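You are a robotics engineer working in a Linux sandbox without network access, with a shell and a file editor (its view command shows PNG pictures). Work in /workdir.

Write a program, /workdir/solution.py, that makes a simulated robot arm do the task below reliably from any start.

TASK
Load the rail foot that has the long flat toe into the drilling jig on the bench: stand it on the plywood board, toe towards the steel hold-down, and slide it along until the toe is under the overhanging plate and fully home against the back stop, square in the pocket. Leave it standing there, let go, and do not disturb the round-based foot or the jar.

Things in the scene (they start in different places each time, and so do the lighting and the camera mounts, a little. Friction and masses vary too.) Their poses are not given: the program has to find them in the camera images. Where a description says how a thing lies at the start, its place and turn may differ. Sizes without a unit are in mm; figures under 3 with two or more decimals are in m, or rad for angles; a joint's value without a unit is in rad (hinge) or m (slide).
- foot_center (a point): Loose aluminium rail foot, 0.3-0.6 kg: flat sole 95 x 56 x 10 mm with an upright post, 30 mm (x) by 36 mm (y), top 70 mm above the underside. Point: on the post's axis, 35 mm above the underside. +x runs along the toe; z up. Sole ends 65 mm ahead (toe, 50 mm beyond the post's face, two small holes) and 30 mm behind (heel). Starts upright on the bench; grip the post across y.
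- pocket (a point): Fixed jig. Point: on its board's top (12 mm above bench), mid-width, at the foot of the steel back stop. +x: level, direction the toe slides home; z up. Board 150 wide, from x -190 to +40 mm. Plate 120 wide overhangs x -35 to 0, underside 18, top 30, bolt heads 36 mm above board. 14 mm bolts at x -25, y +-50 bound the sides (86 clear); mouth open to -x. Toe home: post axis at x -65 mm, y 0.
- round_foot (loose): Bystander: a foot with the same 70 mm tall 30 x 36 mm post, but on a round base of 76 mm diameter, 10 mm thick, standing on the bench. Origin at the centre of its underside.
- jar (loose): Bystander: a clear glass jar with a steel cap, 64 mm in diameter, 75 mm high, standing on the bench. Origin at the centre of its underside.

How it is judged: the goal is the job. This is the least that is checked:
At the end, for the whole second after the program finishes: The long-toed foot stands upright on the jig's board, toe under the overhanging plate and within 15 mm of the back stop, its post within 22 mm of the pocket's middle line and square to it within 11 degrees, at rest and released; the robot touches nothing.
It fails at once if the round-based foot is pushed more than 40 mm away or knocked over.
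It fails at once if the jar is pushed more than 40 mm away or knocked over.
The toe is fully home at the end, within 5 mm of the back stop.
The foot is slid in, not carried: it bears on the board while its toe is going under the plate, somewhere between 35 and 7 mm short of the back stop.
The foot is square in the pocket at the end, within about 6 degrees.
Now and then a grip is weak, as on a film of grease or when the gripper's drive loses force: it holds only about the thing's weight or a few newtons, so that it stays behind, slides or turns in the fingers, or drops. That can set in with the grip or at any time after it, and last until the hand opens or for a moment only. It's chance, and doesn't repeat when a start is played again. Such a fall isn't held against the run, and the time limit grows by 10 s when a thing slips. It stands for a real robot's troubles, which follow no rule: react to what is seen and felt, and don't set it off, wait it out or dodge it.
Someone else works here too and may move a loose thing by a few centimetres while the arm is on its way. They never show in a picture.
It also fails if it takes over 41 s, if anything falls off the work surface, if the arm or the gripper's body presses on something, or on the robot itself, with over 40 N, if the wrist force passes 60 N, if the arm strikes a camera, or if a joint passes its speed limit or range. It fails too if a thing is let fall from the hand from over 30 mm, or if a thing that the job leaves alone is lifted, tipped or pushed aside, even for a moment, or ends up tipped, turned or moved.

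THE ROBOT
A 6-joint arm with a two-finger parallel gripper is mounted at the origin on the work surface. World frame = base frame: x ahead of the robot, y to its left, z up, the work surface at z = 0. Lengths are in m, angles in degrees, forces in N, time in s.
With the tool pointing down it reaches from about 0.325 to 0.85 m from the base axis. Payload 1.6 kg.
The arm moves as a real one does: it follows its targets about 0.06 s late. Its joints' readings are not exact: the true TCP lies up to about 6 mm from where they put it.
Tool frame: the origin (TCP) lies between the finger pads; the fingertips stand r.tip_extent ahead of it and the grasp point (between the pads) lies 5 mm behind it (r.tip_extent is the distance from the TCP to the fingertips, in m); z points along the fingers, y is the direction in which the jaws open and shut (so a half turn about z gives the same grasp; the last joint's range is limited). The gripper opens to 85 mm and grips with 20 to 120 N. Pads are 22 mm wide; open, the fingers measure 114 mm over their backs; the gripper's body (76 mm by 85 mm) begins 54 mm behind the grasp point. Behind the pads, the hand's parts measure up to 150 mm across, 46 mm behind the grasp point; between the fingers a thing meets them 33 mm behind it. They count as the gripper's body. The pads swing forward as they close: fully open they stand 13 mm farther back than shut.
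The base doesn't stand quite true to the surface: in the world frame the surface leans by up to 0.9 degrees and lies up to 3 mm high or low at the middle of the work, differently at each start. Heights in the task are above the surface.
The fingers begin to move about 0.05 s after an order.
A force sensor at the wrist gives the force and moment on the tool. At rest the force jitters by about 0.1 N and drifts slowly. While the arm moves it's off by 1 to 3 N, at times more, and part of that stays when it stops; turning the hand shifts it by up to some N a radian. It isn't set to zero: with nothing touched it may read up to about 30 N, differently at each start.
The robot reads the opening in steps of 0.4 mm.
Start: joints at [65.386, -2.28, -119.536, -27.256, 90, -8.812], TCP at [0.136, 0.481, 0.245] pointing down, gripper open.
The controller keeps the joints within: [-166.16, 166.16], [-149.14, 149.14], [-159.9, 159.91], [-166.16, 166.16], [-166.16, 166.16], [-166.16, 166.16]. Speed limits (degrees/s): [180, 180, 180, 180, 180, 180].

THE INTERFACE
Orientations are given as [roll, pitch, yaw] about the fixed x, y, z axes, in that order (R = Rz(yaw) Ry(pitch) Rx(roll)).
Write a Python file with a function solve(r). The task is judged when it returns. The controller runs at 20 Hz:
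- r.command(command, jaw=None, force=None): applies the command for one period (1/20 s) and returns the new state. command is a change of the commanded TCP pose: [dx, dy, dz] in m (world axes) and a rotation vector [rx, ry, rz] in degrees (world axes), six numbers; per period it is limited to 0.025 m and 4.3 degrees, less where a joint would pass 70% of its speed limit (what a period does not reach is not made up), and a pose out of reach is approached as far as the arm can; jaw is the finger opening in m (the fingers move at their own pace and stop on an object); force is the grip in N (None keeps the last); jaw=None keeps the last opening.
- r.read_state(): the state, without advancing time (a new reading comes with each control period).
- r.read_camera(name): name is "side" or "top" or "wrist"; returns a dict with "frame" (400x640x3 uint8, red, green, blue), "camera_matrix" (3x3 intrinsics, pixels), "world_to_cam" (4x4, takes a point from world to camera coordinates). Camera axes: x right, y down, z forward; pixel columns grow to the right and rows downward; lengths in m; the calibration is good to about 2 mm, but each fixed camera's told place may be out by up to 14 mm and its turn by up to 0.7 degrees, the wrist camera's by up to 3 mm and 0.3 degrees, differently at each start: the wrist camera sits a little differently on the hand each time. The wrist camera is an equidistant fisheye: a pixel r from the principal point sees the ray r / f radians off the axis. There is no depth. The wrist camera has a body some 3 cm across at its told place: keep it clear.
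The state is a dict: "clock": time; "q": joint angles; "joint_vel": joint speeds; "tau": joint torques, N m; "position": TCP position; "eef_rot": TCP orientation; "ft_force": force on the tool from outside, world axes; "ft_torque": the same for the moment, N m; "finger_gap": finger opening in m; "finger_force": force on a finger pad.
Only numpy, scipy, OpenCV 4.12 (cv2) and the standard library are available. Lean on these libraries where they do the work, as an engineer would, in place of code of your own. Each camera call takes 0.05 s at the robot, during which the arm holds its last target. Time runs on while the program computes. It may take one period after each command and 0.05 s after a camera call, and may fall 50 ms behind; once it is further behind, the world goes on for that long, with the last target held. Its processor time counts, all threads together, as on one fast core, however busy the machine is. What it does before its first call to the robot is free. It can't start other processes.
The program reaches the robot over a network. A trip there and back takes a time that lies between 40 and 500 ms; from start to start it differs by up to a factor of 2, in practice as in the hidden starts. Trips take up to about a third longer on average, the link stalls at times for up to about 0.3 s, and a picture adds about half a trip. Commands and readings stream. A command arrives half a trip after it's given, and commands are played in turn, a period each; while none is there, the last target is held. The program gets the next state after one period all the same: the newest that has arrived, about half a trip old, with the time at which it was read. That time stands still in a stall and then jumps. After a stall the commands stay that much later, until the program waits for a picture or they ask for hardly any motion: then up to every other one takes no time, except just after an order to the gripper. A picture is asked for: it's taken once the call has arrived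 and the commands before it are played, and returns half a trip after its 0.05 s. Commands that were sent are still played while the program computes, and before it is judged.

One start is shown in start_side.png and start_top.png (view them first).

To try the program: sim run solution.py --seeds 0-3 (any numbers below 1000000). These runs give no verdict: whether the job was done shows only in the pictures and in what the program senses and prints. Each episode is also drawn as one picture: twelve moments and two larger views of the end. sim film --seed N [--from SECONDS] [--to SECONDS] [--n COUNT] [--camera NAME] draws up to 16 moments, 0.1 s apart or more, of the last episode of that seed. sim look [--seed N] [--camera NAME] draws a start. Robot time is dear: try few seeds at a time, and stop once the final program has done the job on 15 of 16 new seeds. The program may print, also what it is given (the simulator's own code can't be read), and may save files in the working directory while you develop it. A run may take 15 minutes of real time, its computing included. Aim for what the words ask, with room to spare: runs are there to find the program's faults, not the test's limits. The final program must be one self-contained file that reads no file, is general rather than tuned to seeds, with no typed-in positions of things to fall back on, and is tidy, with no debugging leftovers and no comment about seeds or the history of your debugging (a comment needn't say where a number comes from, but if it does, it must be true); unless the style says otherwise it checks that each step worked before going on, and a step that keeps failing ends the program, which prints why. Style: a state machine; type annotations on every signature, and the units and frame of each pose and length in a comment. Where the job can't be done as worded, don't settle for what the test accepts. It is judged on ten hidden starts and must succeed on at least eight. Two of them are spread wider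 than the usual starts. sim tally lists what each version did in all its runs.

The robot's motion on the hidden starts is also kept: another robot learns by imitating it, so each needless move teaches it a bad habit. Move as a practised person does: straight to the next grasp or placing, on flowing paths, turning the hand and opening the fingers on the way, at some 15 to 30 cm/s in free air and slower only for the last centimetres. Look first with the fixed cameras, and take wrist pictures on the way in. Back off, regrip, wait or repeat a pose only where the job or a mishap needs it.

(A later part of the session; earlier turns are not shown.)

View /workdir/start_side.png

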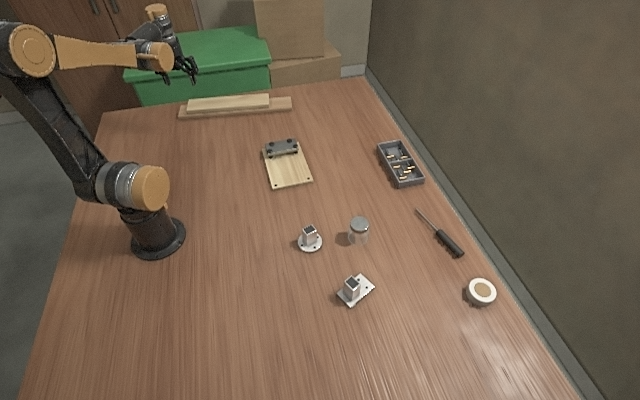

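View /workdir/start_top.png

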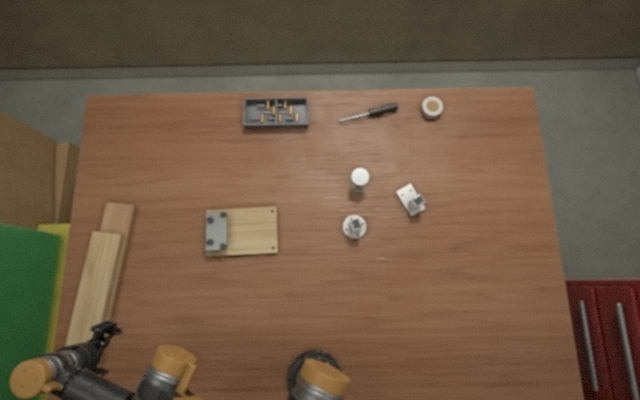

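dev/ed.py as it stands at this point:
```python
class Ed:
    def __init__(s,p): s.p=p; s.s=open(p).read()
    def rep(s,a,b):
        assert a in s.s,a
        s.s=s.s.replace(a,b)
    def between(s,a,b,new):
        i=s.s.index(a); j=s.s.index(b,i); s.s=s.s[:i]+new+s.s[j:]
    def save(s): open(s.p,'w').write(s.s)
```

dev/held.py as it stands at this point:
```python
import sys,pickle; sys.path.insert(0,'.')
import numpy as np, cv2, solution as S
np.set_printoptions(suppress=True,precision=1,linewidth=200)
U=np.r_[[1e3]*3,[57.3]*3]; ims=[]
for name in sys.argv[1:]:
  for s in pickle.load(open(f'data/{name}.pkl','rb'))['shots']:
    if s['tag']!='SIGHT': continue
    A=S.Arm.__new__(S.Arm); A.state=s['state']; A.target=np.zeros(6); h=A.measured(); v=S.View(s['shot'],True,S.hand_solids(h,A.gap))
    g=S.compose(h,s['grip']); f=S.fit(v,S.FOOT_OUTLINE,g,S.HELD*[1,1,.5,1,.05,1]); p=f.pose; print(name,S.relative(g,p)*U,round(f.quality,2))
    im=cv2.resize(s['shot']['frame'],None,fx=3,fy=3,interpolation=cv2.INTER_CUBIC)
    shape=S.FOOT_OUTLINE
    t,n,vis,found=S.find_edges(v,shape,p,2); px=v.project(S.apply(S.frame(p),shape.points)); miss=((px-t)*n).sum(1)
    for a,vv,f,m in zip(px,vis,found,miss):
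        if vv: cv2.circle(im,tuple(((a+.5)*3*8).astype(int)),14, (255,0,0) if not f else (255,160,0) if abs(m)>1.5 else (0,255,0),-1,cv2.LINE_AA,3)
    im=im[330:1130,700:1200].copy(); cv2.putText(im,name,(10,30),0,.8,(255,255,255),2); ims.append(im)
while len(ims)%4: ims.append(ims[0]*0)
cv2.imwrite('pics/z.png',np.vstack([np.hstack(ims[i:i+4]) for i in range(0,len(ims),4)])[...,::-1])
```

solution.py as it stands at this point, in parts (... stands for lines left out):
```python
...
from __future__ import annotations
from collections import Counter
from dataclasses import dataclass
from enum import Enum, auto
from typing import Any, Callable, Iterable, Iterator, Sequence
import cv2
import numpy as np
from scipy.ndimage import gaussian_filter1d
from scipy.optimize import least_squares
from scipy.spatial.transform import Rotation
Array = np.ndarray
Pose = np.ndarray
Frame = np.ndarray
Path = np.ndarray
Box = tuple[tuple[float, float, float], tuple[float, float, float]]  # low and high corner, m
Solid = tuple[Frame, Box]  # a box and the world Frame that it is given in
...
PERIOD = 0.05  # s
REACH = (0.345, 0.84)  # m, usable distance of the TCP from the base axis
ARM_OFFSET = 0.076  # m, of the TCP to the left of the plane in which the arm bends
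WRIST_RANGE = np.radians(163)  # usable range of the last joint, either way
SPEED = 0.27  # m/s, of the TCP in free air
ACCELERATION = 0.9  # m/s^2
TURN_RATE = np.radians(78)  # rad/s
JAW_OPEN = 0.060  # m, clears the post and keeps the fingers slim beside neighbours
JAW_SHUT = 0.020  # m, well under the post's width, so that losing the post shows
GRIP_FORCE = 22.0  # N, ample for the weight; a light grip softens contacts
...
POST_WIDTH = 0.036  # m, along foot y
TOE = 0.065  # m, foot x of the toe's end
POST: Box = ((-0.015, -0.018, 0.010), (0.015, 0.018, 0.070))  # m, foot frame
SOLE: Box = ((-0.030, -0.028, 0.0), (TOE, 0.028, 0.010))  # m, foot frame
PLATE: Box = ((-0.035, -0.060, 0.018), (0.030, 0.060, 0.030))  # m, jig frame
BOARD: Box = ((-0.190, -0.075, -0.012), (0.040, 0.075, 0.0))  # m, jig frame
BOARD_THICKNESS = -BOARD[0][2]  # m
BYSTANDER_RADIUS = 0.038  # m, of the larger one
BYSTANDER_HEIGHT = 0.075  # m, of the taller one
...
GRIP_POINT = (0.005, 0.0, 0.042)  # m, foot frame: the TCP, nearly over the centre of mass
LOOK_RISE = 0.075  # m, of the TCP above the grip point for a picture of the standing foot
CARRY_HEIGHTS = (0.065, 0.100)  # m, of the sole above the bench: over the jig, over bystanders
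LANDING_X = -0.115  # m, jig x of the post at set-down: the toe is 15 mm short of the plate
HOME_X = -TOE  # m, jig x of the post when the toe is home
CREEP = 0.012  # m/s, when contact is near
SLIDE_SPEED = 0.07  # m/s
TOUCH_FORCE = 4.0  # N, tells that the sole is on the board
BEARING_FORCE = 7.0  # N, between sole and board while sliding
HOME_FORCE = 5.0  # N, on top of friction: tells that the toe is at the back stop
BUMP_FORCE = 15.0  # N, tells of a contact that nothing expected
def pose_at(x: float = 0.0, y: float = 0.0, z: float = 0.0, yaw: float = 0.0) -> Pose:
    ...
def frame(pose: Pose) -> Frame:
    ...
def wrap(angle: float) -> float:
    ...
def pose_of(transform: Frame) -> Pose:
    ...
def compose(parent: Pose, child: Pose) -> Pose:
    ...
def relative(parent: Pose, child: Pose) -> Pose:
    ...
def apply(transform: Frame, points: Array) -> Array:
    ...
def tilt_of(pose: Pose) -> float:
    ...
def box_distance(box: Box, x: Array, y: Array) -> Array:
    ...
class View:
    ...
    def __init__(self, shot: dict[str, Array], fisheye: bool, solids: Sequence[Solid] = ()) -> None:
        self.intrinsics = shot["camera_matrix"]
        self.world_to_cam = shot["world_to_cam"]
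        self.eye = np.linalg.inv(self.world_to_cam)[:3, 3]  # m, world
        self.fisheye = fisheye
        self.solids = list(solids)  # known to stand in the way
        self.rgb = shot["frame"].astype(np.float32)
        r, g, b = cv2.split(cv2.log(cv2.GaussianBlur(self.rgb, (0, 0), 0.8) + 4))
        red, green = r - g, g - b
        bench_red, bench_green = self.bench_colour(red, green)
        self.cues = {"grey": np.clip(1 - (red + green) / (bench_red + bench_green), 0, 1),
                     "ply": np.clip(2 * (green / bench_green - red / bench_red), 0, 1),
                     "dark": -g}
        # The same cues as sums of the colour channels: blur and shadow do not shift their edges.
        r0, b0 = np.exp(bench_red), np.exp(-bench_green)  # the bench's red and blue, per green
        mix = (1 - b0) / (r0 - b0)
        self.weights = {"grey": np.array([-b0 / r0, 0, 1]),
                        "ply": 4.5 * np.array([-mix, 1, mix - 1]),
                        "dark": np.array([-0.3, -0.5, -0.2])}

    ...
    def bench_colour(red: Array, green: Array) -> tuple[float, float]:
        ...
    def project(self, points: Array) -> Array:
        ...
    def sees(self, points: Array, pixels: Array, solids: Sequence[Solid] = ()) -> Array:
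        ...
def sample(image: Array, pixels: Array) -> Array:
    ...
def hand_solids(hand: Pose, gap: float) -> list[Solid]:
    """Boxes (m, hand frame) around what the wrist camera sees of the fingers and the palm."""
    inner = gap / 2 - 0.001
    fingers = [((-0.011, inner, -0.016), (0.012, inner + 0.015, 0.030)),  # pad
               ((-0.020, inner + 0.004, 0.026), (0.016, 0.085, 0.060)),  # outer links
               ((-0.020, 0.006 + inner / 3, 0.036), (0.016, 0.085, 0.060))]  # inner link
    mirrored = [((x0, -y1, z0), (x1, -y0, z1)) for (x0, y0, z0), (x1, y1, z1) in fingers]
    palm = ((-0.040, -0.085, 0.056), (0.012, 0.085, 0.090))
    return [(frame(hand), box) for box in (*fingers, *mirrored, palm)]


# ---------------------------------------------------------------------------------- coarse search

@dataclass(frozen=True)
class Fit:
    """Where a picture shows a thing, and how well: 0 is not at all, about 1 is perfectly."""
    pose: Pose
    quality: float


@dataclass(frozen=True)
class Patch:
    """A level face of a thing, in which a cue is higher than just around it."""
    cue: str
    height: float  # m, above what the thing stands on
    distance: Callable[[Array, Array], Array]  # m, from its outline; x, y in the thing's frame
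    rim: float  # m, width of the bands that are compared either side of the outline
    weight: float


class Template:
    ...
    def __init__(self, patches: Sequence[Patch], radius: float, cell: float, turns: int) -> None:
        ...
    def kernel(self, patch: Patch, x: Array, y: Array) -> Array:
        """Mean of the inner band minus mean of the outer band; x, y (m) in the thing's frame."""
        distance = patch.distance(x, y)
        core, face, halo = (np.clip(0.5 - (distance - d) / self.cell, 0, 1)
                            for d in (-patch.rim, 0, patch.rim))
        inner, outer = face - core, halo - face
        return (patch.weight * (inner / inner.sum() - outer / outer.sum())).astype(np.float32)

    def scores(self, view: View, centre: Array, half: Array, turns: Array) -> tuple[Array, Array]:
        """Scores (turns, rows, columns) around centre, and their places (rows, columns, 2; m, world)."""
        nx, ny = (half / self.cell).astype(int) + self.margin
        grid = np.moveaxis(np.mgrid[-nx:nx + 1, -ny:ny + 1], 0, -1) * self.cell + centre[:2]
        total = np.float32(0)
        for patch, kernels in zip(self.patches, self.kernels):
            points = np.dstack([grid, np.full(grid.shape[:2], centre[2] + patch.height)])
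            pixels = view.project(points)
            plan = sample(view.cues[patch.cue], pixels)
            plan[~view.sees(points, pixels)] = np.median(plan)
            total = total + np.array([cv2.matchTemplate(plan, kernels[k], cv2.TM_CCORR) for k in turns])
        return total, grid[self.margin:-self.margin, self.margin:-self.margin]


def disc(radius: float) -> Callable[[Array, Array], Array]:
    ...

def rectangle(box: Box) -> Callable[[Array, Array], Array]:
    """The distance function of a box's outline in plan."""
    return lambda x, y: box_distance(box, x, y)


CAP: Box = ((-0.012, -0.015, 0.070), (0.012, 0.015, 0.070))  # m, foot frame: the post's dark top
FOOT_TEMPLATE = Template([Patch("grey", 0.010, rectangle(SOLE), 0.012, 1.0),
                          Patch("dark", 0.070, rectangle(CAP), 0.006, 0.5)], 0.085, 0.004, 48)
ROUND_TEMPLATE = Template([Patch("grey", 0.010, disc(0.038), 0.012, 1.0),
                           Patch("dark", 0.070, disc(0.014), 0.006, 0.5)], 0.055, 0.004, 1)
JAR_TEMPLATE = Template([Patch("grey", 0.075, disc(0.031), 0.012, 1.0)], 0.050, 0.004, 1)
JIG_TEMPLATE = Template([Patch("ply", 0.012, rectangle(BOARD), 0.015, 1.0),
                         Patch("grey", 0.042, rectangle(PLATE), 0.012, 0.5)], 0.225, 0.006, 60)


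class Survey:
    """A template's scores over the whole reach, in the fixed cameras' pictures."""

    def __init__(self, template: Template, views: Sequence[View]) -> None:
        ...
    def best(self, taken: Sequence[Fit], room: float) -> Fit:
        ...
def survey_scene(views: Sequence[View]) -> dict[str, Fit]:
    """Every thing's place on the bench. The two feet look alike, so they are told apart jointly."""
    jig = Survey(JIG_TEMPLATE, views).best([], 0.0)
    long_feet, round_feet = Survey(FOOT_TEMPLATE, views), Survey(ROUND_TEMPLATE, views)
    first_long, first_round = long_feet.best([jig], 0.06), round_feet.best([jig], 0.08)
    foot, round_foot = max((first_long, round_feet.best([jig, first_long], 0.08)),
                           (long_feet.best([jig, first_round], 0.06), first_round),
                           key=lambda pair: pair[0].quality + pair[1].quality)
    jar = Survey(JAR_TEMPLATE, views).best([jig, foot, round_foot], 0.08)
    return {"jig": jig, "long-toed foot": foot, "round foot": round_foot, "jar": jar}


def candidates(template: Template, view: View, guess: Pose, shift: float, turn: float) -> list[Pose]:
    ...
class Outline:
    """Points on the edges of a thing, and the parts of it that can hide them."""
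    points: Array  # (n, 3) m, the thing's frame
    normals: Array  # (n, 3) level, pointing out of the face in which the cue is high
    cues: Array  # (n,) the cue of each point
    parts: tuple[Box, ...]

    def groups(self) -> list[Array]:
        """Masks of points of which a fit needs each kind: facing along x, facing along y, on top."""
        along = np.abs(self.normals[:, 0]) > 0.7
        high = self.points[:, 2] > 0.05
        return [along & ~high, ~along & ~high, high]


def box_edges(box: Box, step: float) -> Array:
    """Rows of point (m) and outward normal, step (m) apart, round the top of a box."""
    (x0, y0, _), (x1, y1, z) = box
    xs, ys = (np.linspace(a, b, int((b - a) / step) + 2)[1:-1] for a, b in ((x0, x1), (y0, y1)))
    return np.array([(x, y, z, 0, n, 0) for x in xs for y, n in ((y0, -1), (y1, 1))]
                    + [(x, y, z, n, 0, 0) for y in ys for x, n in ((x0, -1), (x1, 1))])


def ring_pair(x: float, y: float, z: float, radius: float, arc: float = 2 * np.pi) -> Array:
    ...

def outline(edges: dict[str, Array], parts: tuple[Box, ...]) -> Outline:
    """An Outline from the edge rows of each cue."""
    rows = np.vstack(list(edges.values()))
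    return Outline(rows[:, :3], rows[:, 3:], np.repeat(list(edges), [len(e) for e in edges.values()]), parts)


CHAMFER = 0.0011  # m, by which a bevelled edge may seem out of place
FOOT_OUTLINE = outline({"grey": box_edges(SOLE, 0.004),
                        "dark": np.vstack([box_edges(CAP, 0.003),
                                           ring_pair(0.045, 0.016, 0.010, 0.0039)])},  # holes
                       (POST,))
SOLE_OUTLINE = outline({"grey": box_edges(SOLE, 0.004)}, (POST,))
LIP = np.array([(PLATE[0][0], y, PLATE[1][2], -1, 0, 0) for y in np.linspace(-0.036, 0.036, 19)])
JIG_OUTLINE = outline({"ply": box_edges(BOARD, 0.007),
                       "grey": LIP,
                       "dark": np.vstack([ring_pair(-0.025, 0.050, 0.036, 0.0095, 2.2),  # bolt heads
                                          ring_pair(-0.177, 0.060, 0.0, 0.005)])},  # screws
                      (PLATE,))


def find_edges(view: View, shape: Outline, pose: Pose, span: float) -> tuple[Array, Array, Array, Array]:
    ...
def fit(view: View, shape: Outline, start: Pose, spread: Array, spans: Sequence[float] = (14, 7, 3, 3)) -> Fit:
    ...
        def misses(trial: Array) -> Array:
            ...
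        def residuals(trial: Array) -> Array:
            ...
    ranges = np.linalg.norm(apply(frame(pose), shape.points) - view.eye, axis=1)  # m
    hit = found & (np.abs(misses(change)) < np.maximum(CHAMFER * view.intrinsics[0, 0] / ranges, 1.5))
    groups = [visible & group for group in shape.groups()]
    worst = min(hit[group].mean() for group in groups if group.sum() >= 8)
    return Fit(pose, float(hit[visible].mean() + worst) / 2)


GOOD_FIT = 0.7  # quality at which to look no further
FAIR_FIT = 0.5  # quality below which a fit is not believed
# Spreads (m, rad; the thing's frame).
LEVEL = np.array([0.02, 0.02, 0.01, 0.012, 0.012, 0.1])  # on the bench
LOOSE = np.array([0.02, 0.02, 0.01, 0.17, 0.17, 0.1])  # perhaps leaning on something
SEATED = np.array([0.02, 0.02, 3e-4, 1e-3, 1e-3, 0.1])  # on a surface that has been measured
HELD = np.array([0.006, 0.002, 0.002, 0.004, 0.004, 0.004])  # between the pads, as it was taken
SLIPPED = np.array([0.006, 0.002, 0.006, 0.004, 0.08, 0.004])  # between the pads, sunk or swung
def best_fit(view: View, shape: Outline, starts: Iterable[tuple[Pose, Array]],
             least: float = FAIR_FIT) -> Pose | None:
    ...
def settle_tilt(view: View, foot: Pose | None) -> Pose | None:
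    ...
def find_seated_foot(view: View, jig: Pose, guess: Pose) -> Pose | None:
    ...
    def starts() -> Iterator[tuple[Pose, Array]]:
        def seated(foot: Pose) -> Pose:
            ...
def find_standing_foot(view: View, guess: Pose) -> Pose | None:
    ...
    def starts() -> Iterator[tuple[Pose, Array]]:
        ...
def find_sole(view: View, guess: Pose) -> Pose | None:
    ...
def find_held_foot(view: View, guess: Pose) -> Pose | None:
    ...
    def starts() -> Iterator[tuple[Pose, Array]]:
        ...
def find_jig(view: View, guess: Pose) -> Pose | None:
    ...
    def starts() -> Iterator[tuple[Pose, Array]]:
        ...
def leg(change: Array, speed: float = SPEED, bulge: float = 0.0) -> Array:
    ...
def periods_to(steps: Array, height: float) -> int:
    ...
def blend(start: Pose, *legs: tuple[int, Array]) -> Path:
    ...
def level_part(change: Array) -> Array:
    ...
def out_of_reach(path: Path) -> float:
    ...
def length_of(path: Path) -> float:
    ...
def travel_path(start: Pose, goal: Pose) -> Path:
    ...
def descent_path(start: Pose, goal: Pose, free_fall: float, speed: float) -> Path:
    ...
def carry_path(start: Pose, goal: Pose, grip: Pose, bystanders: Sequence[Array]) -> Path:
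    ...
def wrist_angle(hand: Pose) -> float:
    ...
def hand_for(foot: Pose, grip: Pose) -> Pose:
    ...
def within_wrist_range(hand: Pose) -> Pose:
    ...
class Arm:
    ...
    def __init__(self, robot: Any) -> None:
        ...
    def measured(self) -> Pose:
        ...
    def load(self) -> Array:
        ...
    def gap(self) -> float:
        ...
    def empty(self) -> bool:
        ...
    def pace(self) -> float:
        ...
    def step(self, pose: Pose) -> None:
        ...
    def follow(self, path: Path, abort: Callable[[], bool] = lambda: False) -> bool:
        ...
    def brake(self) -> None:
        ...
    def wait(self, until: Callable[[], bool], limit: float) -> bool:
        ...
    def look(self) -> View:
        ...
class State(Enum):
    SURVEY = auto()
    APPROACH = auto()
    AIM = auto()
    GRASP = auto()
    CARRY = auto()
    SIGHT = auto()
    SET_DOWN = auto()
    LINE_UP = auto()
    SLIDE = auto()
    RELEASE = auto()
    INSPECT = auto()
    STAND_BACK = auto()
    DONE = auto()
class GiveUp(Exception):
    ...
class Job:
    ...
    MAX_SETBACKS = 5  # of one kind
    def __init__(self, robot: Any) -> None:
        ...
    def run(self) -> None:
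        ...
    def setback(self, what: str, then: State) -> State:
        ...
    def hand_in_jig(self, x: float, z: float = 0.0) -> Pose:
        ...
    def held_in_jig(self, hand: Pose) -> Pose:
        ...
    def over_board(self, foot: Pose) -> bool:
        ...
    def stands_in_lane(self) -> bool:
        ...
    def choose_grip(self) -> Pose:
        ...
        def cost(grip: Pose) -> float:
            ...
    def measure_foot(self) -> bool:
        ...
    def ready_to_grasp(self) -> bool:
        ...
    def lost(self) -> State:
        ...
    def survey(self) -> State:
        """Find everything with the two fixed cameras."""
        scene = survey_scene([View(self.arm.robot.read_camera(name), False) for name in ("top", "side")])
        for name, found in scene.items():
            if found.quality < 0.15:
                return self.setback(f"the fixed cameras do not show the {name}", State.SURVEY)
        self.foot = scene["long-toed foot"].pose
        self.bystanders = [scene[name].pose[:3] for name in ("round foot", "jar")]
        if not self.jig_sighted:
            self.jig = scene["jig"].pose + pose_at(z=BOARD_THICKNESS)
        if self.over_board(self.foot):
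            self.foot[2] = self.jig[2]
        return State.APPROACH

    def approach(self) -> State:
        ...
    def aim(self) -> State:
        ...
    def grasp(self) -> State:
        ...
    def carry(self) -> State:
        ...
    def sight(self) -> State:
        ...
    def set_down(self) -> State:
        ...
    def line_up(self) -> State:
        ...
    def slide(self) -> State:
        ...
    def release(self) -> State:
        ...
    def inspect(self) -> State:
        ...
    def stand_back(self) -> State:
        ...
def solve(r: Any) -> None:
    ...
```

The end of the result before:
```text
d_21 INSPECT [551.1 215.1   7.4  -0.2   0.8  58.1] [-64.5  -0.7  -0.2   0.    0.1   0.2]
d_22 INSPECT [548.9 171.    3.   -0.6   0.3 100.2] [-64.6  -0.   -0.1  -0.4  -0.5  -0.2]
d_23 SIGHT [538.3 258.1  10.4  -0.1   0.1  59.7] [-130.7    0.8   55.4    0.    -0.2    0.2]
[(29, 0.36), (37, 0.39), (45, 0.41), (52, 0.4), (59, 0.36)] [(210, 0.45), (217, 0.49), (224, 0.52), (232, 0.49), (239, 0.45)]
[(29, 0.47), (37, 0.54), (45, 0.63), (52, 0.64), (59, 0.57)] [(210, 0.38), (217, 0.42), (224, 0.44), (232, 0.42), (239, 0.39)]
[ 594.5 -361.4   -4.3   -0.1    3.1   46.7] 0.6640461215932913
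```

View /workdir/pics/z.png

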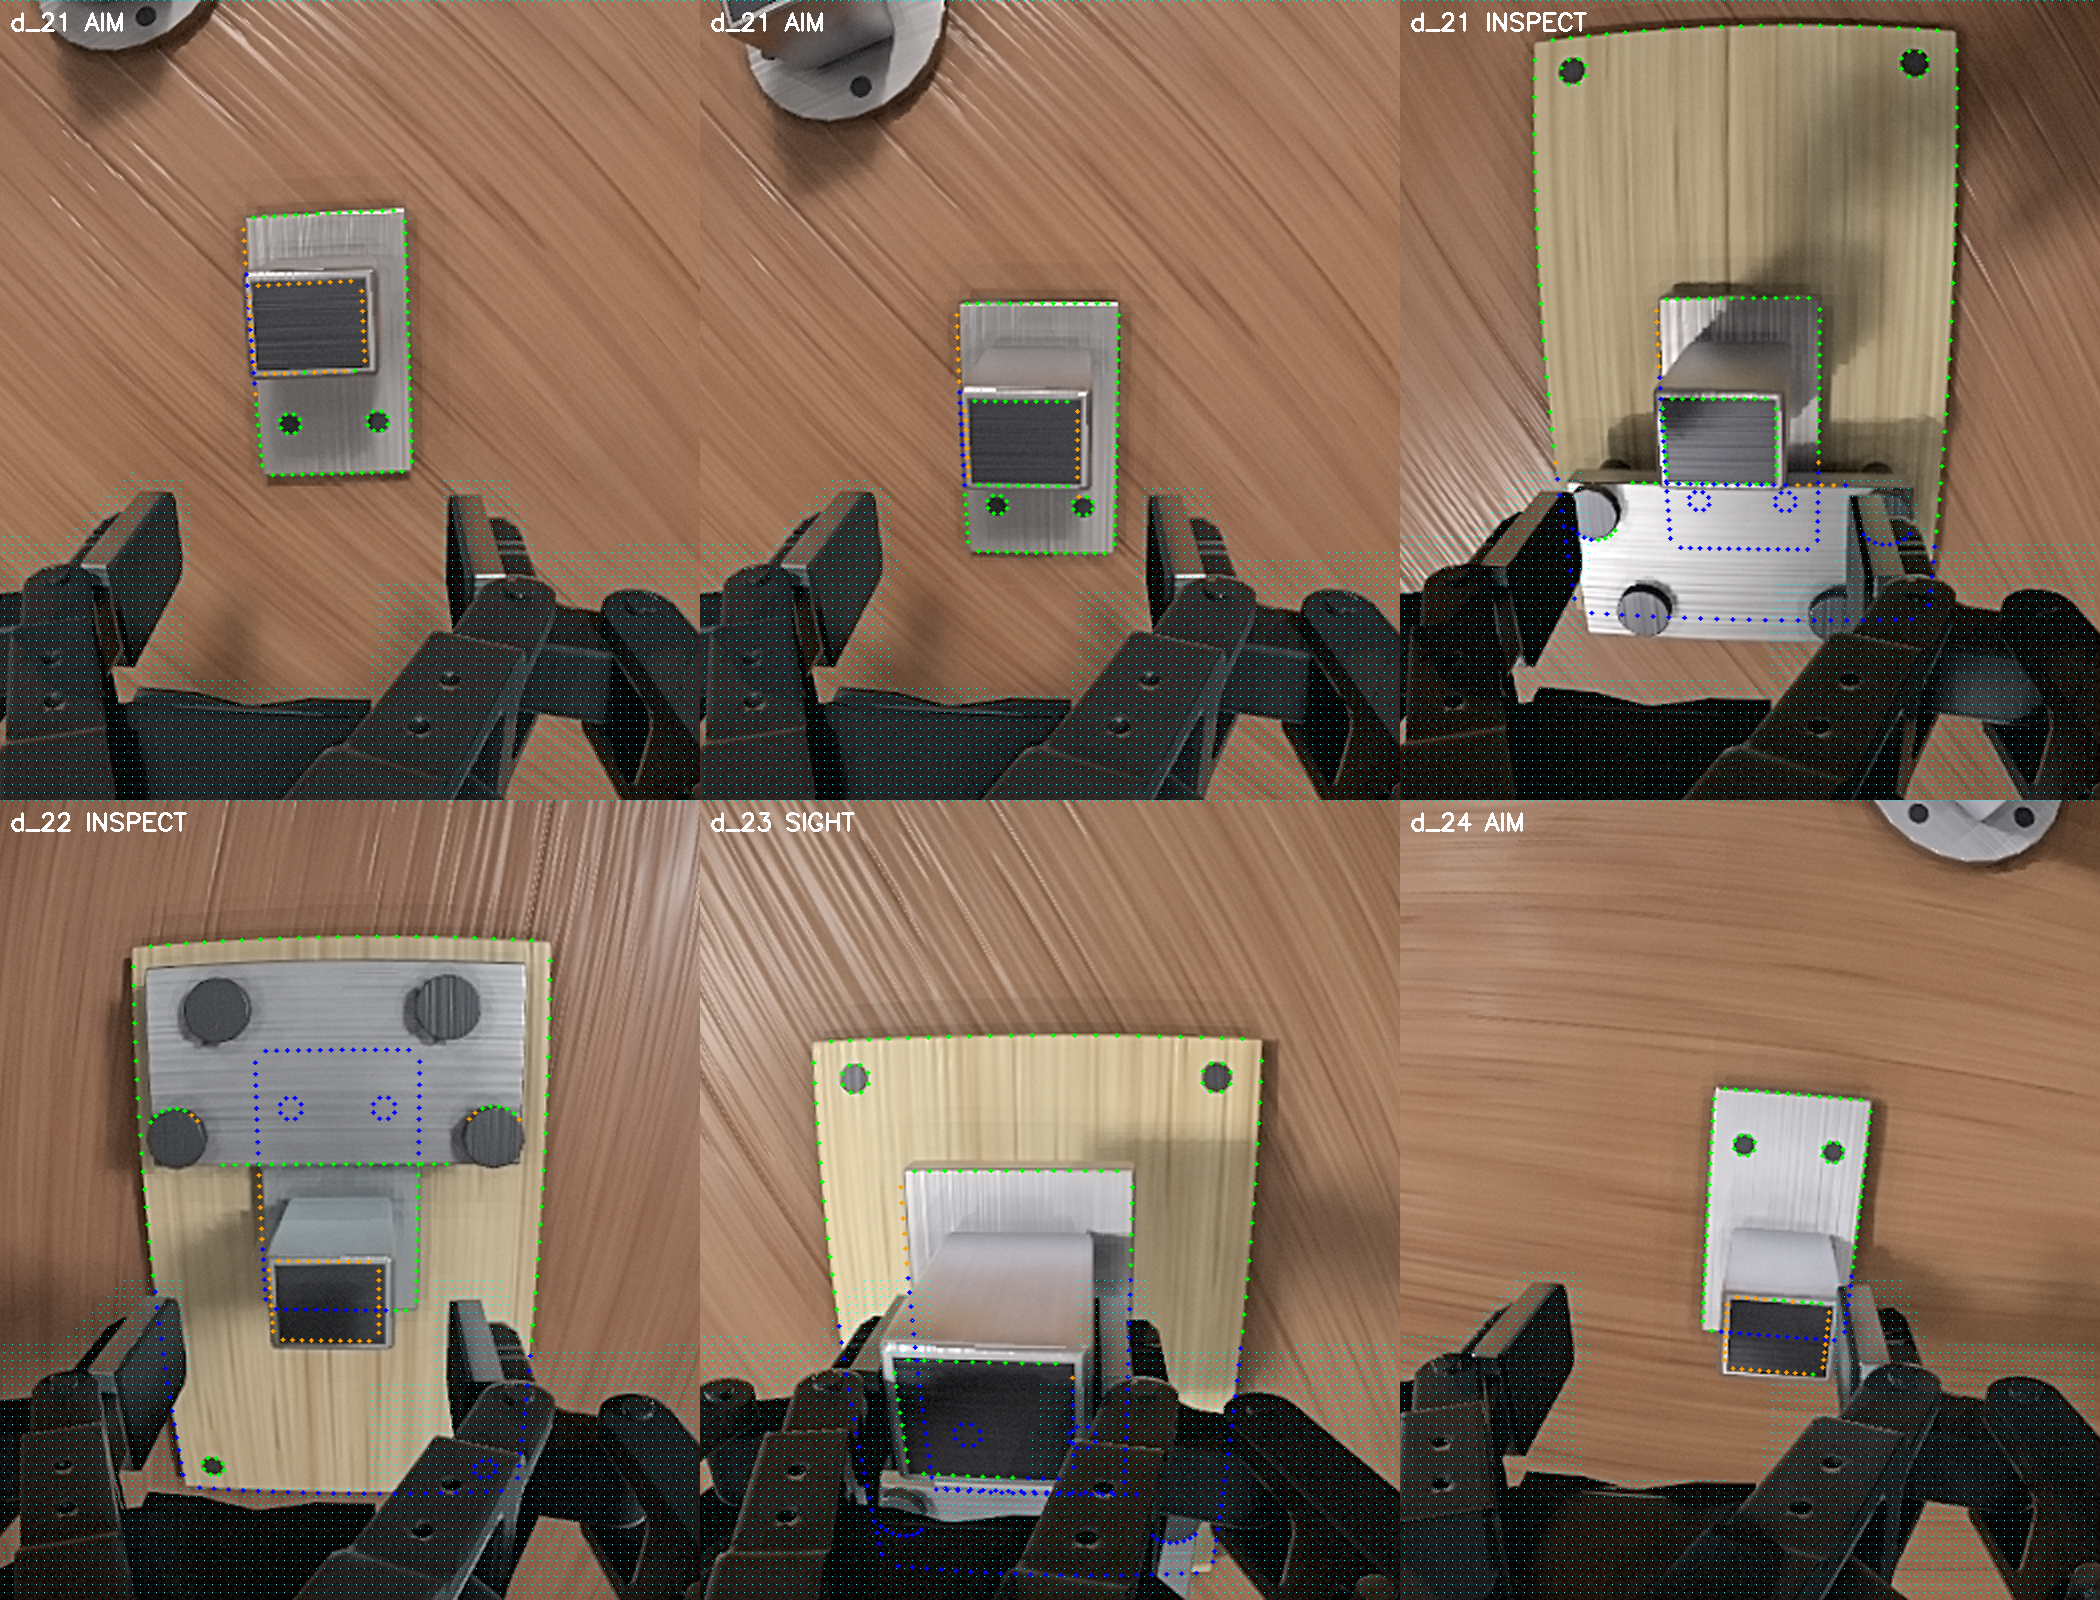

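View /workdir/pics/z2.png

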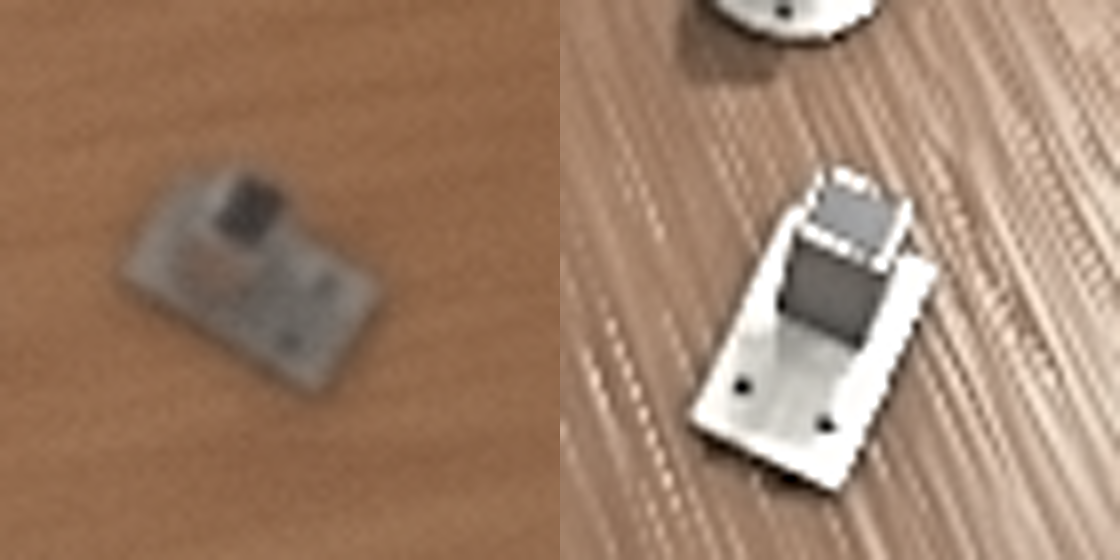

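```bash
cd /workdir; cat > dev/disc.py <<'EOF'
import sys,pickle,glob,os; sys.path.insert(0,'.')
import numpy as np, cv2, solution as S
np.set_printoptions(suppress=True,precision=2,linewidth=220); U=np.r_[[1e3]*3,[57.3]*3]
R={}
def add(k,v): R.setdefault(k,[]).append(v)
for fn in sorted(glob.glob('data/[a-i]_*.pkl')):
  d=pickle.load(open(fn,'rb')); sh=d['shots']; name=os.path.basename(fn)[:-4]
  for i,s in enumerate(sh):
    if s['name']!='wrist': continue
    A=S.Arm.__new__(S.Arm); A.state=s['state']; A.target=np.zeros(6); h=A.measured(); v=S.View(s['shot'],True,S.hand_solids(h,A.gap))
    if s['tag']=='AIM':
        f=S.find_standing_foot(v,s['foot']); add('aim',(S.fit(v,S.FOOT_OUTLINE,f,S.LOOSE).quality,name))
        add('aim level',(S.fit(v,S.FOOT_OUTLINE,f,S.LEVEL).quality,name))
        add('WRONG heading',(S.fit(v,S.FOOT_OUTLINE,S.compose(f,S.pose_at(.035,0,0,np.pi)),S.LOOSE).quality,name))
        add('WRONG shifted',(S.fit(v,S.FOOT_OUTLINE,S.compose(f,S.pose_at(.024)),S.LOOSE).quality,name))
        add('aim z',(f[2]*1e3,name))
    elif s['tag']=='SIGHT':
        g=S.compose(h,s['grip']); f=S.fit(v,S.FOOT_OUTLINE,g,S.HELD); add('held',(f.quality,name)); add('held dz',(S.relative(g,f.pose)[2]*1e3,name))
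        pv=np.array([*S.GRIP_POINT,0,0,0])
        for p in(.15,-.15):
            w=S.compose(g,S.compose(pv+[0,0,0,0,p,0],-pv+[0,0,.008,0,0,0])); add('WRONG held',(S.fit(v,S.FOOT_OUTLINE,w,S.HELD).quality,name))
            r=S.find_held_foot(v,w); add('refound pitch',(99 if r is None else S.relative(g,r)[4]*57.3,name)); add('refound z',(99 if r is None else S.relative(g,r)[2]*1e3,name))
        v.solids+=[(S.frame(g),S.SOLE),(S.frame(g),S.POST)]; j=S.find_jig(v,s['jig']); add('jig',(S.fit(v,S.JIG_OUTLINE,j,S.LEVEL).quality,name))
        for x in(.02,-.02):
            w=S.fit(v,S.JIG_OUTLINE,S.compose(j,S.pose_at(x)),S.LEVEL)
            if abs(S.relative(j,w.pose)[0])>.003: add('WRONG jig',(w.quality,name))
    elif name!='f_11':
        j=S.fit(v,S.JIG_OUTLINE,s['jig'],S.LEVEL); add('jig2',(j.quality,name)); v.solids.append((S.frame(j.pose),S.PLATE))
        f=S.find_seated_foot(v,j.pose,s['foot'])
        if f is None: add('seated',(0,name)); continue
        add('seated',(S.fit(v,S.FOOT_OUTLINE,f,S.SEATED).quality,name)); add('gap',(-65-S.relative(j.pose,f)[0]*1e3,name))
        for x in(.018,-.018):
            w=S.fit(v,S.FOOT_OUTLINE,S.compose(f,S.pose_at(x)),S.SEATED)
            if abs(S.relative(f,w.pose)[0])>.003: add('WRONG seated',(w.quality,name))
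for k,v in R.items():
    v.sort(); f=lambda z:' '.join(f'{a:.2f}({b})' for a,b in z); print(f'{k:14} n={len(v)} med {np.median([a for a,_ in v]):.2f} | low',f(v[:3]),'| high',f(v[-3:]))
EOF
python3 dev/disc.py; python3 - <<'EOF'
import sys; sys.path.insert(0,'dev')
from ed import Ed
e=Ed('solution.py')
e.rep('"dark": np.array([-0.3, -0.5, -0.2])','"dark": 0.4 * np.array([-0.3, -0.5, -0.2])')
e.between('    def groups(self)','\n\ndef box_edges','''    def groups(self) -> list[Array]:
        """Masks of the points that face along x and along y, low and on top: a fit needs each kind."""
        along, high = np.abs(self.normals[:, 0]) > 0.7, self.points[:, 2] > 0.05
        return [facing & level for facing in (along, ~along) for level in (high, ~high)]
''')
e.rep('box_edges(SOLE, 0.004)','box_edges(SOLE_TOP, 0.004)')
e.rep('CHAMFER = 0.0011  # m, by which a bevelled edge may seem out of place\n','''CHAMFER = 0.001  # m, by which a bevelled edge may seem out of place
SOLE_TOP: Box = ((-0.0296, -0.0276, 0.010), (0.0646, 0.0276, 0.010))  # m, foot frame: mid-bevel
''')
e.save()
EOF
echo; python3 dev/disc.py
```

```text
aim            n=23 med 1.00 | low 0.86(i_9) 0.91(c_0) 0.93(a_7) | high 1.00(i_10) 1.00(i_8) 1.00(i_9)
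aim level      n=23 med 1.00 | low 0.86(i_9) 0.92(c_0) 0.93(a_7) | high 1.00(i_10) 1.00(i_8) 1.00(i_9)
WRONG heading  n=23 med 0.50 | low 0.34(d_24) 0.41(d_21) 0.41(c_0) | high 0.59(b_1) 0.62(c_5) 0.65(d_21)
WRONG shifted  n=23 med 0.44 | low 0.26(i_9) 0.29(i_8) 0.31(i_10) | high 0.49(b_1) 0.51(f_11) 0.53(c_0)
aim z          n=23 med -6.55 | low -10.60(f_11) -10.53(f_11) -10.37(i_10) | high -2.54(c_6) -0.95(i_9) 0.05(d_23)
held           n=18 med 0.95 | low 0.68(b_2) 0.69(d_23) 0.78(b_1) | high 1.00(d_24) 1.00(f_11) 1.00(i_10)
held dz        n=18 med -0.45 | low -3.02(c_6) -2.44(i_9) -2.02(a_7) | high 1.06(d_22) 1.11(d_25) 1.42(c_5)
WRONG held     n=36 med 0.41 | low 0.00(b_1) 0.21(d_22) 0.22(c_4) | high 0.64(d_24) 0.65(b_2) 0.70(a_7)
refound pitch  n=36 med -1.07 | low -14.19(i_9) -8.95(d_25) -8.57(d_24) | high 3.69(d_21) 8.47(b_2) 8.47(a_7)
refound z      n=36 med -0.76 | low -6.29(f_11) -5.28(d_25) -4.58(c_6) | high 4.03(a_7) 4.21(b_2) 9.13(a_7)
jig            n=18 med 1.00 | low 0.90(c_6) 0.93(i_10) 0.96(b_3) | high 1.00(f_11) 1.00(i_8) 1.00(i_9)
WRONG jig      n=36 med 0.33 | low 0.25(c_0) 0.26(c_5) 0.26(d_21) | high 0.46(a_7) 0.46(d_24) 0.48(b_3)
jig2           n=18 med 0.94 | low 0.86(i_10) 0.90(c_4) 0.90(b_2) | high 0.98(i_9) 0.98(d_21) 0.99(c_6)
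seated         n=18 med 0.92 | low 0.00(d_22) 0.77(i_9) 0.78(d_21) | high 1.00(c_0) 1.00(c_5) 1.00(d_23)
gap            n=17 med 1.09 | low -0.58(d_21) -0.56(c_0) -0.27(b_2) | high 1.67(b_1) 1.73(i_10) 18.72(i_10)
WRONG seated   n=34 med 0.30 | low 0.14(c_5) 0.15(b_1) 0.17(d_21) | high 0.52(d_25) 0.53(c_4) 0.53(d_24)

aim            n=23 med 1.00 | low 0.93(a_7) 0.94(d_21) 0.95(i_8) | high 1.00(i_10) 1.00(i_8) 1.00(i_9)
aim level      n=23 med 1.00 | low 0.91(i_9) 0.93(a_7) 0.94(d_21) | high 1.00(i_10) 1.00(i_8) 1.00(i_9)
WRONG heading  n=23 med 0.31 | low 0.23(c_6) 0.24(d_21) 0.25(c_0) | high 0.46(d_20) 0.52(i_9) 0.54(i_10)
WRONG shifted  n=23 med 0.29 | low 0.20(i_9) 0.21(a_7) 0.22(b_3) | high 0.45(d_20) 0.45(f_11) 0.48(f_11)
aim z          n=23 med -4.58 | low -8.75(f_11) -8.71(f_11) -8.64(f_11) | high -0.83(c_6) 0.64(i_9) 1.82(d_23)
held           n=18 med 0.96 | low 0.56(d_24) 0.79(b_1) 0.85(d_23) | high 1.00(d_22) 1.00(f_11) 1.00(i_10)
held dz        n=18 med 0.38 | low -2.46(c_6) -1.91(i_9) -1.04(a_7) | high 1.42(d_22) 1.90(c_5) 2.83(d_25)
WRONG held     n=36 med 0.31 | low 0.00(d_23) 0.00(d_23) 0.21(c_4) | high 0.47(c_0) 0.51(d_24) 0.66(b_2)
refound pitch  n=36 med -0.86 | low -2.27(b_3) -2.26(b_1) -2.22(d_24) | high 1.12(i_8) 1.72(i_9) 8.49(b_2)
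refound z      n=36 med 0.29 | low -3.14(c_6) -2.92(i_9) -2.66(c_6) | high 5.05(b_2) 5.81(b_1) 6.05(b_1)
jig            n=18 med 1.00 | low 0.90(c_6) 0.93(i_10) 0.95(a_7) | high 1.00(f_11) 1.00(i_8) 1.00(i_9)
WRONG jig      n=33 med 0.30 | low 0.25(f_11) 0.25(c_0) 0.26(b_1) | high 0.41(a_7) 0.43(b_3) 0.44(d_24)
jig2           n=18 med 0.94 | low 0.85(i_10) 0.88(b_2) 0.90(c_4) | high 0.97(d_23) 0.97(b_1) 0.99(c_6)
seated         n=18 med 0.97 | low 0.82(i_9) 0.83(d_22) 0.84(a_7) | high 1.00(c_0) 1.00(c_5) 1.00(c_6)
gap            n=18 med 1.13 | low -0.52(d_21) -0.49(c_0) -0.21(b_2) | high 1.72(i_10) 1.78(b_1) 18.71(i_10)
WRONG seated   n=36 med 0.19 | low 0.00(d_23) 0.00(i_10) 0.13(c_5) | high 0.25(i_10) 0.25(d_25) 0.37(i_8)
```

```bash
cd /workdir; cat > dev/surv.py <<'EOF'
import sys,pickle,glob,os; sys.path.insert(0,'.')
import numpy as np, cv2, solution as S
rows=[]
for fn in sorted(glob.glob('data/[a-z]_*.pkl')):
    d=pickle.load(open(fn,'rb'))
    if 'log' not in d or 'top' in d: continue
    sh=d['shots']; views=[S.View(s['shot'],False) for s in sh[:2]]; sc=S.survey_scene(views)
    true=[s for s in sh if s['tag']=='SIGHT'][0]['foot'] if 'i_9' not in fn else S.pose_at(.478,-.029,0,-.72)
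    f=sc['long-toed foot']; rf=sc['round foot']; sv=S.Survey(S.FOOT_TEMPLATE,views); rv=S.Survey(S.ROUND_TEMPLATE,views)
    near=lambda p:np.linalg.norm(sv.places-p[:2],axis=-1)<.04
    flip=sv.agreed[abs(S.wrap(sv.yaws-true[5]))>2][:,near(f.pose)].max()/2
    swap=(sv.agreed[:,near(rf.pose)].max()+rv.agreed[:,near(f.pose)].max())/2
    j=sh[-1]['jig']
    print(os.path.basename(fn)[:-4].ljust(6),'q',[round(x.quality,2) for x in sc.values()],'err %3.0f mm %4.0f deg'%(1e3*np.linalg.norm(f.pose[:2]-true[:2]),np.degrees(S.wrap(f.pose[5]-true[5]))),'flip margin %.2f swap margin %.2f'%(f.quality-flip,f.quality+rf.quality-swap),'jig err %.0f mm %.0f deg'%(1e3*np.linalg.norm(sc['jig'].pose[:2]-j[:2]),np.degrees(S.wrap(sc['jig'].pose[5]-j[5]))), sc['jar'].pose[:2].round(2))
EOF
python3 dev/surv.py > /tmp/before.txt; python3 - <<'EOF'
import sys; sys.path.insert(0,'dev')
from ed import Ed
e=Ed('solution.py')
e.rep('box_edges(BOARD, 0.007)','box_edges(BOARD_TOP, 0.007)')
e.rep('FOOT_OUTLINE = outline(','BOARD_TOP: Box = ((-0.1895, -0.0745, 0.0), (0.0395, 0.0745, 0.0))  # m, jig frame: mid-bevel\nFOOT_OUTLINE = outline(')
e.rep('ring_pair(-0.177, 0.060','ring_pair(-0.1765, 0.0596')
e.rep('GOOD_FIT = 0.7 ','GOOD_FIT = 0.75 '); e.rep('FAIR_FIT = 0.5 ','FAIR_FIT = 0.6 ')
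e.rep('''    weight: float

''','''    cap: float  # the most that it can add to a score

''')
e.rep("(patch.weight * (inner / inner.sum() - outer / outer.sum())).astype","(inner / inner.sum() - outer / outer.sum()).astype")
e.rep('''            total = total + np.array([cv2.matchTemplate(plan, kernels[k], cv2.TM_CCORR) for k in turns])
''','''            contrast = np.array([cv2.matchTemplate(plan, kernels[k], cv2.TM_CCORR) for k in turns])
            total = total + patch.cap * np.tanh(contrast / patch.cap)
''')
e.rep('0.012, 1.0)','0.012, 2.0)'); e.rep('0.015, 1.0)','0.015, 2.0)'); e.rep('0.006, 0.5)','0.006, 0.25)'); e.rep('0.012, 0.5)','0.012, 0.25)')
e.save()
EOF
cat /tmp/before.txt; echo; python3 dev/surv.py; python3 dev/disc.py; python3 dev/held.py d_24 b_1 d_23 d_21
```

View /workdir/pics/z.png

```text
a_7    q [0.41, 0.66, 0.5, 0.45] err   2 mm    2 deg flip margin 0.14 swap margin 0.34 jig err 6 mm -2 deg [ 0.44 -0.18]
b_1    q [0.54, 0.59, 0.61, 0.44] err   4 mm   -2 deg flip margin 0.10 swap margin 0.43 jig err 12 mm -2 deg [ 0.58 -0.18]
b_2    q [0.43, 0.45, 0.69, 0.54] err  12 mm    3 deg flip margin 0.03 swap margin 0.34 jig err 13 mm 2 deg [ 0.44 -0.13]
b_3    q [0.48, 0.58, 0.42, 0.43] err  35 mm   -0 deg flip margin 0.07 swap margin 0.27 jig err 12 mm 1 deg [ 0.41 -0.16]
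c_0    q [0.46, 0.58, 0.64, 0.44] err   8 mm    0 deg flip margin 0.11 swap margin 0.37 jig err 12 mm 1 deg [ 0.58 -0.38]
c_4    q [0.52, 0.54, 0.58, 0.4] err   5 mm   -3 deg flip margin 0.15 swap margin 0.35 jig err 11 mm 3 deg [ 0.66 -0.18]
c_5    q [0.41, 0.62, 0.57, 0.45] err   1 mm   -2 deg flip margin 0.12 swap margin 0.34 jig err 5 mm -0 deg [ 0.55 -0.32]
c_6    q [0.3, 0.64, 0.66, 0.41] err  14 mm    2 deg flip margin 0.14 swap margin 0.40 jig err 10 mm -1 deg [ 0.49 -0.14]
d_20   q [0.55, 0.55, 0.57, 0.45] err  36 mm    2 deg flip margin 0.14 swap margin 0.34 jig err 17 mm -0 deg [ 0.42 -0.21]
d_21   q [0.56, 0.52, 0.47, 0.44] err  36 mm  178 deg flip margin 0.00 swap margin 0.24 jig err 10 mm -4 deg [ 0.47 -0.16]
d_22   q [0.54, 0.58, 0.57, 0.44] err   5 mm   -1 deg flip margin 0.08 swap margin 0.36 jig err 9 mm 2 deg [ 0.53 -0.38]
d_23   q [0.53, 0.51, 0.55, 0.36] err  34 mm    2 deg flip margin 0.11 swap margin 0.32 jig err 16 mm 0 deg [ 0.65 -0.14]
d_24   q [0.46, 0.54, 0.59, 0.5] err  31 mm    5 deg flip margin 0.00 swap margin 0.29 jig err 17 mm 1 deg [ 0.59 -0.35]
d_25   q [0.36, 0.5, 0.54, 0.43] err   9 mm   -3 deg flip margin 0.06 swap margin 0.34 jig err 6 mm -1 deg [ 0.39 -0.19]
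f_11   q [0.4, 0.54, 0.56, 0.4] err  12 mm   -2 deg flip margin 0.12 swap margin 0.32 jig err 5 mm 1 deg [ 0.62 -0.2 ]
i_10   q [0.4, 0.58, 0.59, 0.43] err  10 mm   -3 deg flip margin 0.13 swap margin 0.39 jig err 9 mm -3 deg [ 0.46 -0.19]
i_8    q [0.48, 0.6, 0.65, 0.47] err  27 mm    3 deg flip margin 0.11 swap margin 0.36 jig err 16 mm -2 deg [ 0.37 -0.24]
i_9    q [0.52, 0.5, 0.56, 0.46] err  37 mm   -4 deg flip margin 0.12 swap margin 0.31 jig err 2 mm -1 deg [ 0.54 -0.34]

a_7    q [0.47, 0.71, 0.56, 0.44] err   2 mm    2 deg flip margin 0.20 swap margin 0.35 jig err 6 mm -2 deg [ 0.44 -0.18]
b_1    q [0.59, 0.64, 0.66, 0.43] err   4 mm   -2 deg flip margin 0.14 swap margin 0.42 jig err 11 mm -2 deg [ 0.58 -0.18]
b_2    q [0.49, 0.48, 0.74, 0.52] err   6 mm    3 deg flip margin 0.04 swap margin 0.31 jig err 13 mm 2 deg [ 0.44 -0.13]
b_3    q [0.52, 0.64, 0.48, 0.43] err  35 mm   -0 deg flip margin 0.10 swap margin 0.27 jig err 17 mm -5 deg [ 0.41 -0.16]
c_0    q [0.52, 0.64, 0.69, 0.44] err   8 mm    0 deg flip margin 0.15 swap margin 0.36 jig err 11 mm 1 deg [ 0.58 -0.38]
c_4    q [0.57, 0.6, 0.63, 0.39] err   4 mm   -3 deg flip margin 0.20 swap margin 0.34 jig err 14 mm 3 deg [ 0.66 -0.18]
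c_5    q [0.46, 0.67, 0.62, 0.44] err   1 mm   -2 deg flip margin 0.16 swap margin 0.34 jig err 3 mm -0 deg [ 0.55 -0.32]
c_6    q [0.35, 0.68, 0.7, 0.4] err  13 mm    2 deg flip margin 0.19 swap margin 0.37 jig err 10 mm -1 deg [ 0.49 -0.14]
d_20   q [0.59, 0.6, 0.62, 0.44] err  37 mm    2 deg flip margin 0.19 swap margin 0.33 jig err 17 mm -0 deg [ 0.42 -0.21]
d_21   q [0.62, 0.52, 0.51, 0.43] err  36 mm  178 deg flip margin 0.00 swap margin 0.17 jig err 5 mm 2 deg [ 0.47 -0.16]
d_22   q [0.6, 0.63, 0.62, 0.43] err   5 mm   -1 deg flip margin 0.13 swap margin 0.36 jig err 9 mm 2 deg [ 0.53 -0.38]
d_23   q [0.57, 0.55, 0.61, 0.36] err  34 mm    2 deg flip margin 0.17 swap margin 0.33 jig err 16 mm 0 deg [ 0.65 -0.14]
d_24   q [0.52, 0.55, 0.61, 0.49] err  62 mm -175 deg flip margin 0.00 swap margin 0.23 jig err 16 mm 1 deg [ 0.59 -0.35]
d_25   q [0.41, 0.56, 0.59, 0.43] err   9 mm   -3 deg flip margin 0.09 swap margin 0.35 jig err 4 mm -1 deg [ 0.39 -0.19]
f_11   q [0.46, 0.6, 0.62, 0.4] err  12 mm   -2 deg flip margin 0.20 swap margin 0.32 jig err 5 mm 1 deg [ 0.62 -0.2 ]
i_10   q [0.46, 0.64, 0.65, 0.42] err  10 mm   -3 deg flip margin 0.20 swap margin 0.38 jig err 9 mm -3 deg [ 0.46 -0.19]
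i_8    q [0.51, 0.65, 0.69, 0.46] err  27 mm    3 deg flip margin 0.14 swap margin 0.34 jig err 17 mm -2 deg [ 0.37 -0.24]
i_9    q [0.57, 0.56, 0.61, 0.45] err  36 mm   -4 deg flip margin 0.16 swap margin 0.32 jig err 4 mm -1 deg [ 0.54 -0.34]
aim            n=23 med 1.00 | low 0.93(a_7) 0.94(d_21) 0.95(i_8) | high 1.00(i_10) 1.00(i_8) 1.00(i_9)
aim level      n=23 med 1.00 | low 0.91(i_9) 0.93(a_7) 0.94(d_21) | high 1.00(i_10) 1.00(i_8) 1.00(i_9)
WRONG heading  n=23 med 0.31 | low 0.23(c_6) 0.24(d_21) 0.25(c_0) | high 0.46(d_20) 0.52(i_9) 0.54(i_10)
WRONG shifted  n=23 med 0.29 | low 0.20(i_9) 0.21(a_7) 0.22(b_3) | high 0.45(d_20) 0.45(f_11) 0.48(f_11)
aim z          n=23 med -4.58 | low -8.75(f_11) -8.71(f_11) -8.63(f_11) | high -0.83(c_6) 0.64(i_9) 1.82(d_23)
held           n=18 med 0.96 | low 0.56(d_24) 0.79(b_1) 0.85(d_23) | high 1.00(d_22) 1.00(f_11) 1.00(i_10)
held dz        n=18 med 0.38 | low -2.46(c_6) -1.91(i_9) -1.04(a_7) | high 1.42(d_22) 1.90(c_5) 2.83(d_25)
WRONG held     n=36 med 0.31 | low 0.00(d_23) 0.00(d_23) 0.21(c_4) | high 0.47(c_0) 0.51(d_24) 0.66(b_2)
refound pitch  n=36 med -0.86 | low -2.27(b_3) -2.26(b_1) -2.22(d_24) | high 1.12(i_8) 1.72(i_9) 8.49(b_2)
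refound z      n=36 med -0.12 | low -3.14(c_6) -2.92(i_9) -2.66(c_6) | high 5.05(b_2) 5.81(b_1) 6.05(b_1)
jig            n=18 med 0.99 | low 0.86(c_6) 0.93(d_25) 0.94(b_3) | high 1.00(f_11) 1.00(i_8) 1.00(i_9)
WRONG jig      n=36 med 0.30 | low 0.25(c_0) 0.25(c_6) 0.26(d_23) | high 0.41(a_7) 0.42(d_24) 0.45(b_3)
jig2           n=18 med 0.94 | low 0.85(i_10) 0.85(c_5) 0.90(c_4) | high 0.98(c_6) 0.98(d_21) 1.00(b_1)
seated         n=18 med 0.95 | low 0.79(d_22) 0.82(b_2) 0.82(i_9) | high 1.00(c_0) 1.00(c_5) 1.00(c_6)
gap            n=18 med 0.72 | low -0.41(d_21) -0.15(c_0) 0.05(b_2) | high 1.36(i_10) 1.84(b_1) 18.14(i_10)
WRONG seated   n=36 med 0.19 | low 0.00(b_1) 0.00(d_23) 0.00(i_10) | high 0.28(d_25) 0.28(i_8) 0.31(c_4)
d_24 [ 1.   2.7  0.7 -0.  -0.   0. ] 0.56
b_1 [ 1.6 -2.3 -0.  -0.  -0.   0. ] 0.79
d_23 [ 2.1  1.8  0.8  0.1 -0.  -0. ] 1.0
d_21 [-0.4  1.1 -0.3 -0.  -0.   0. ] 0.96
```

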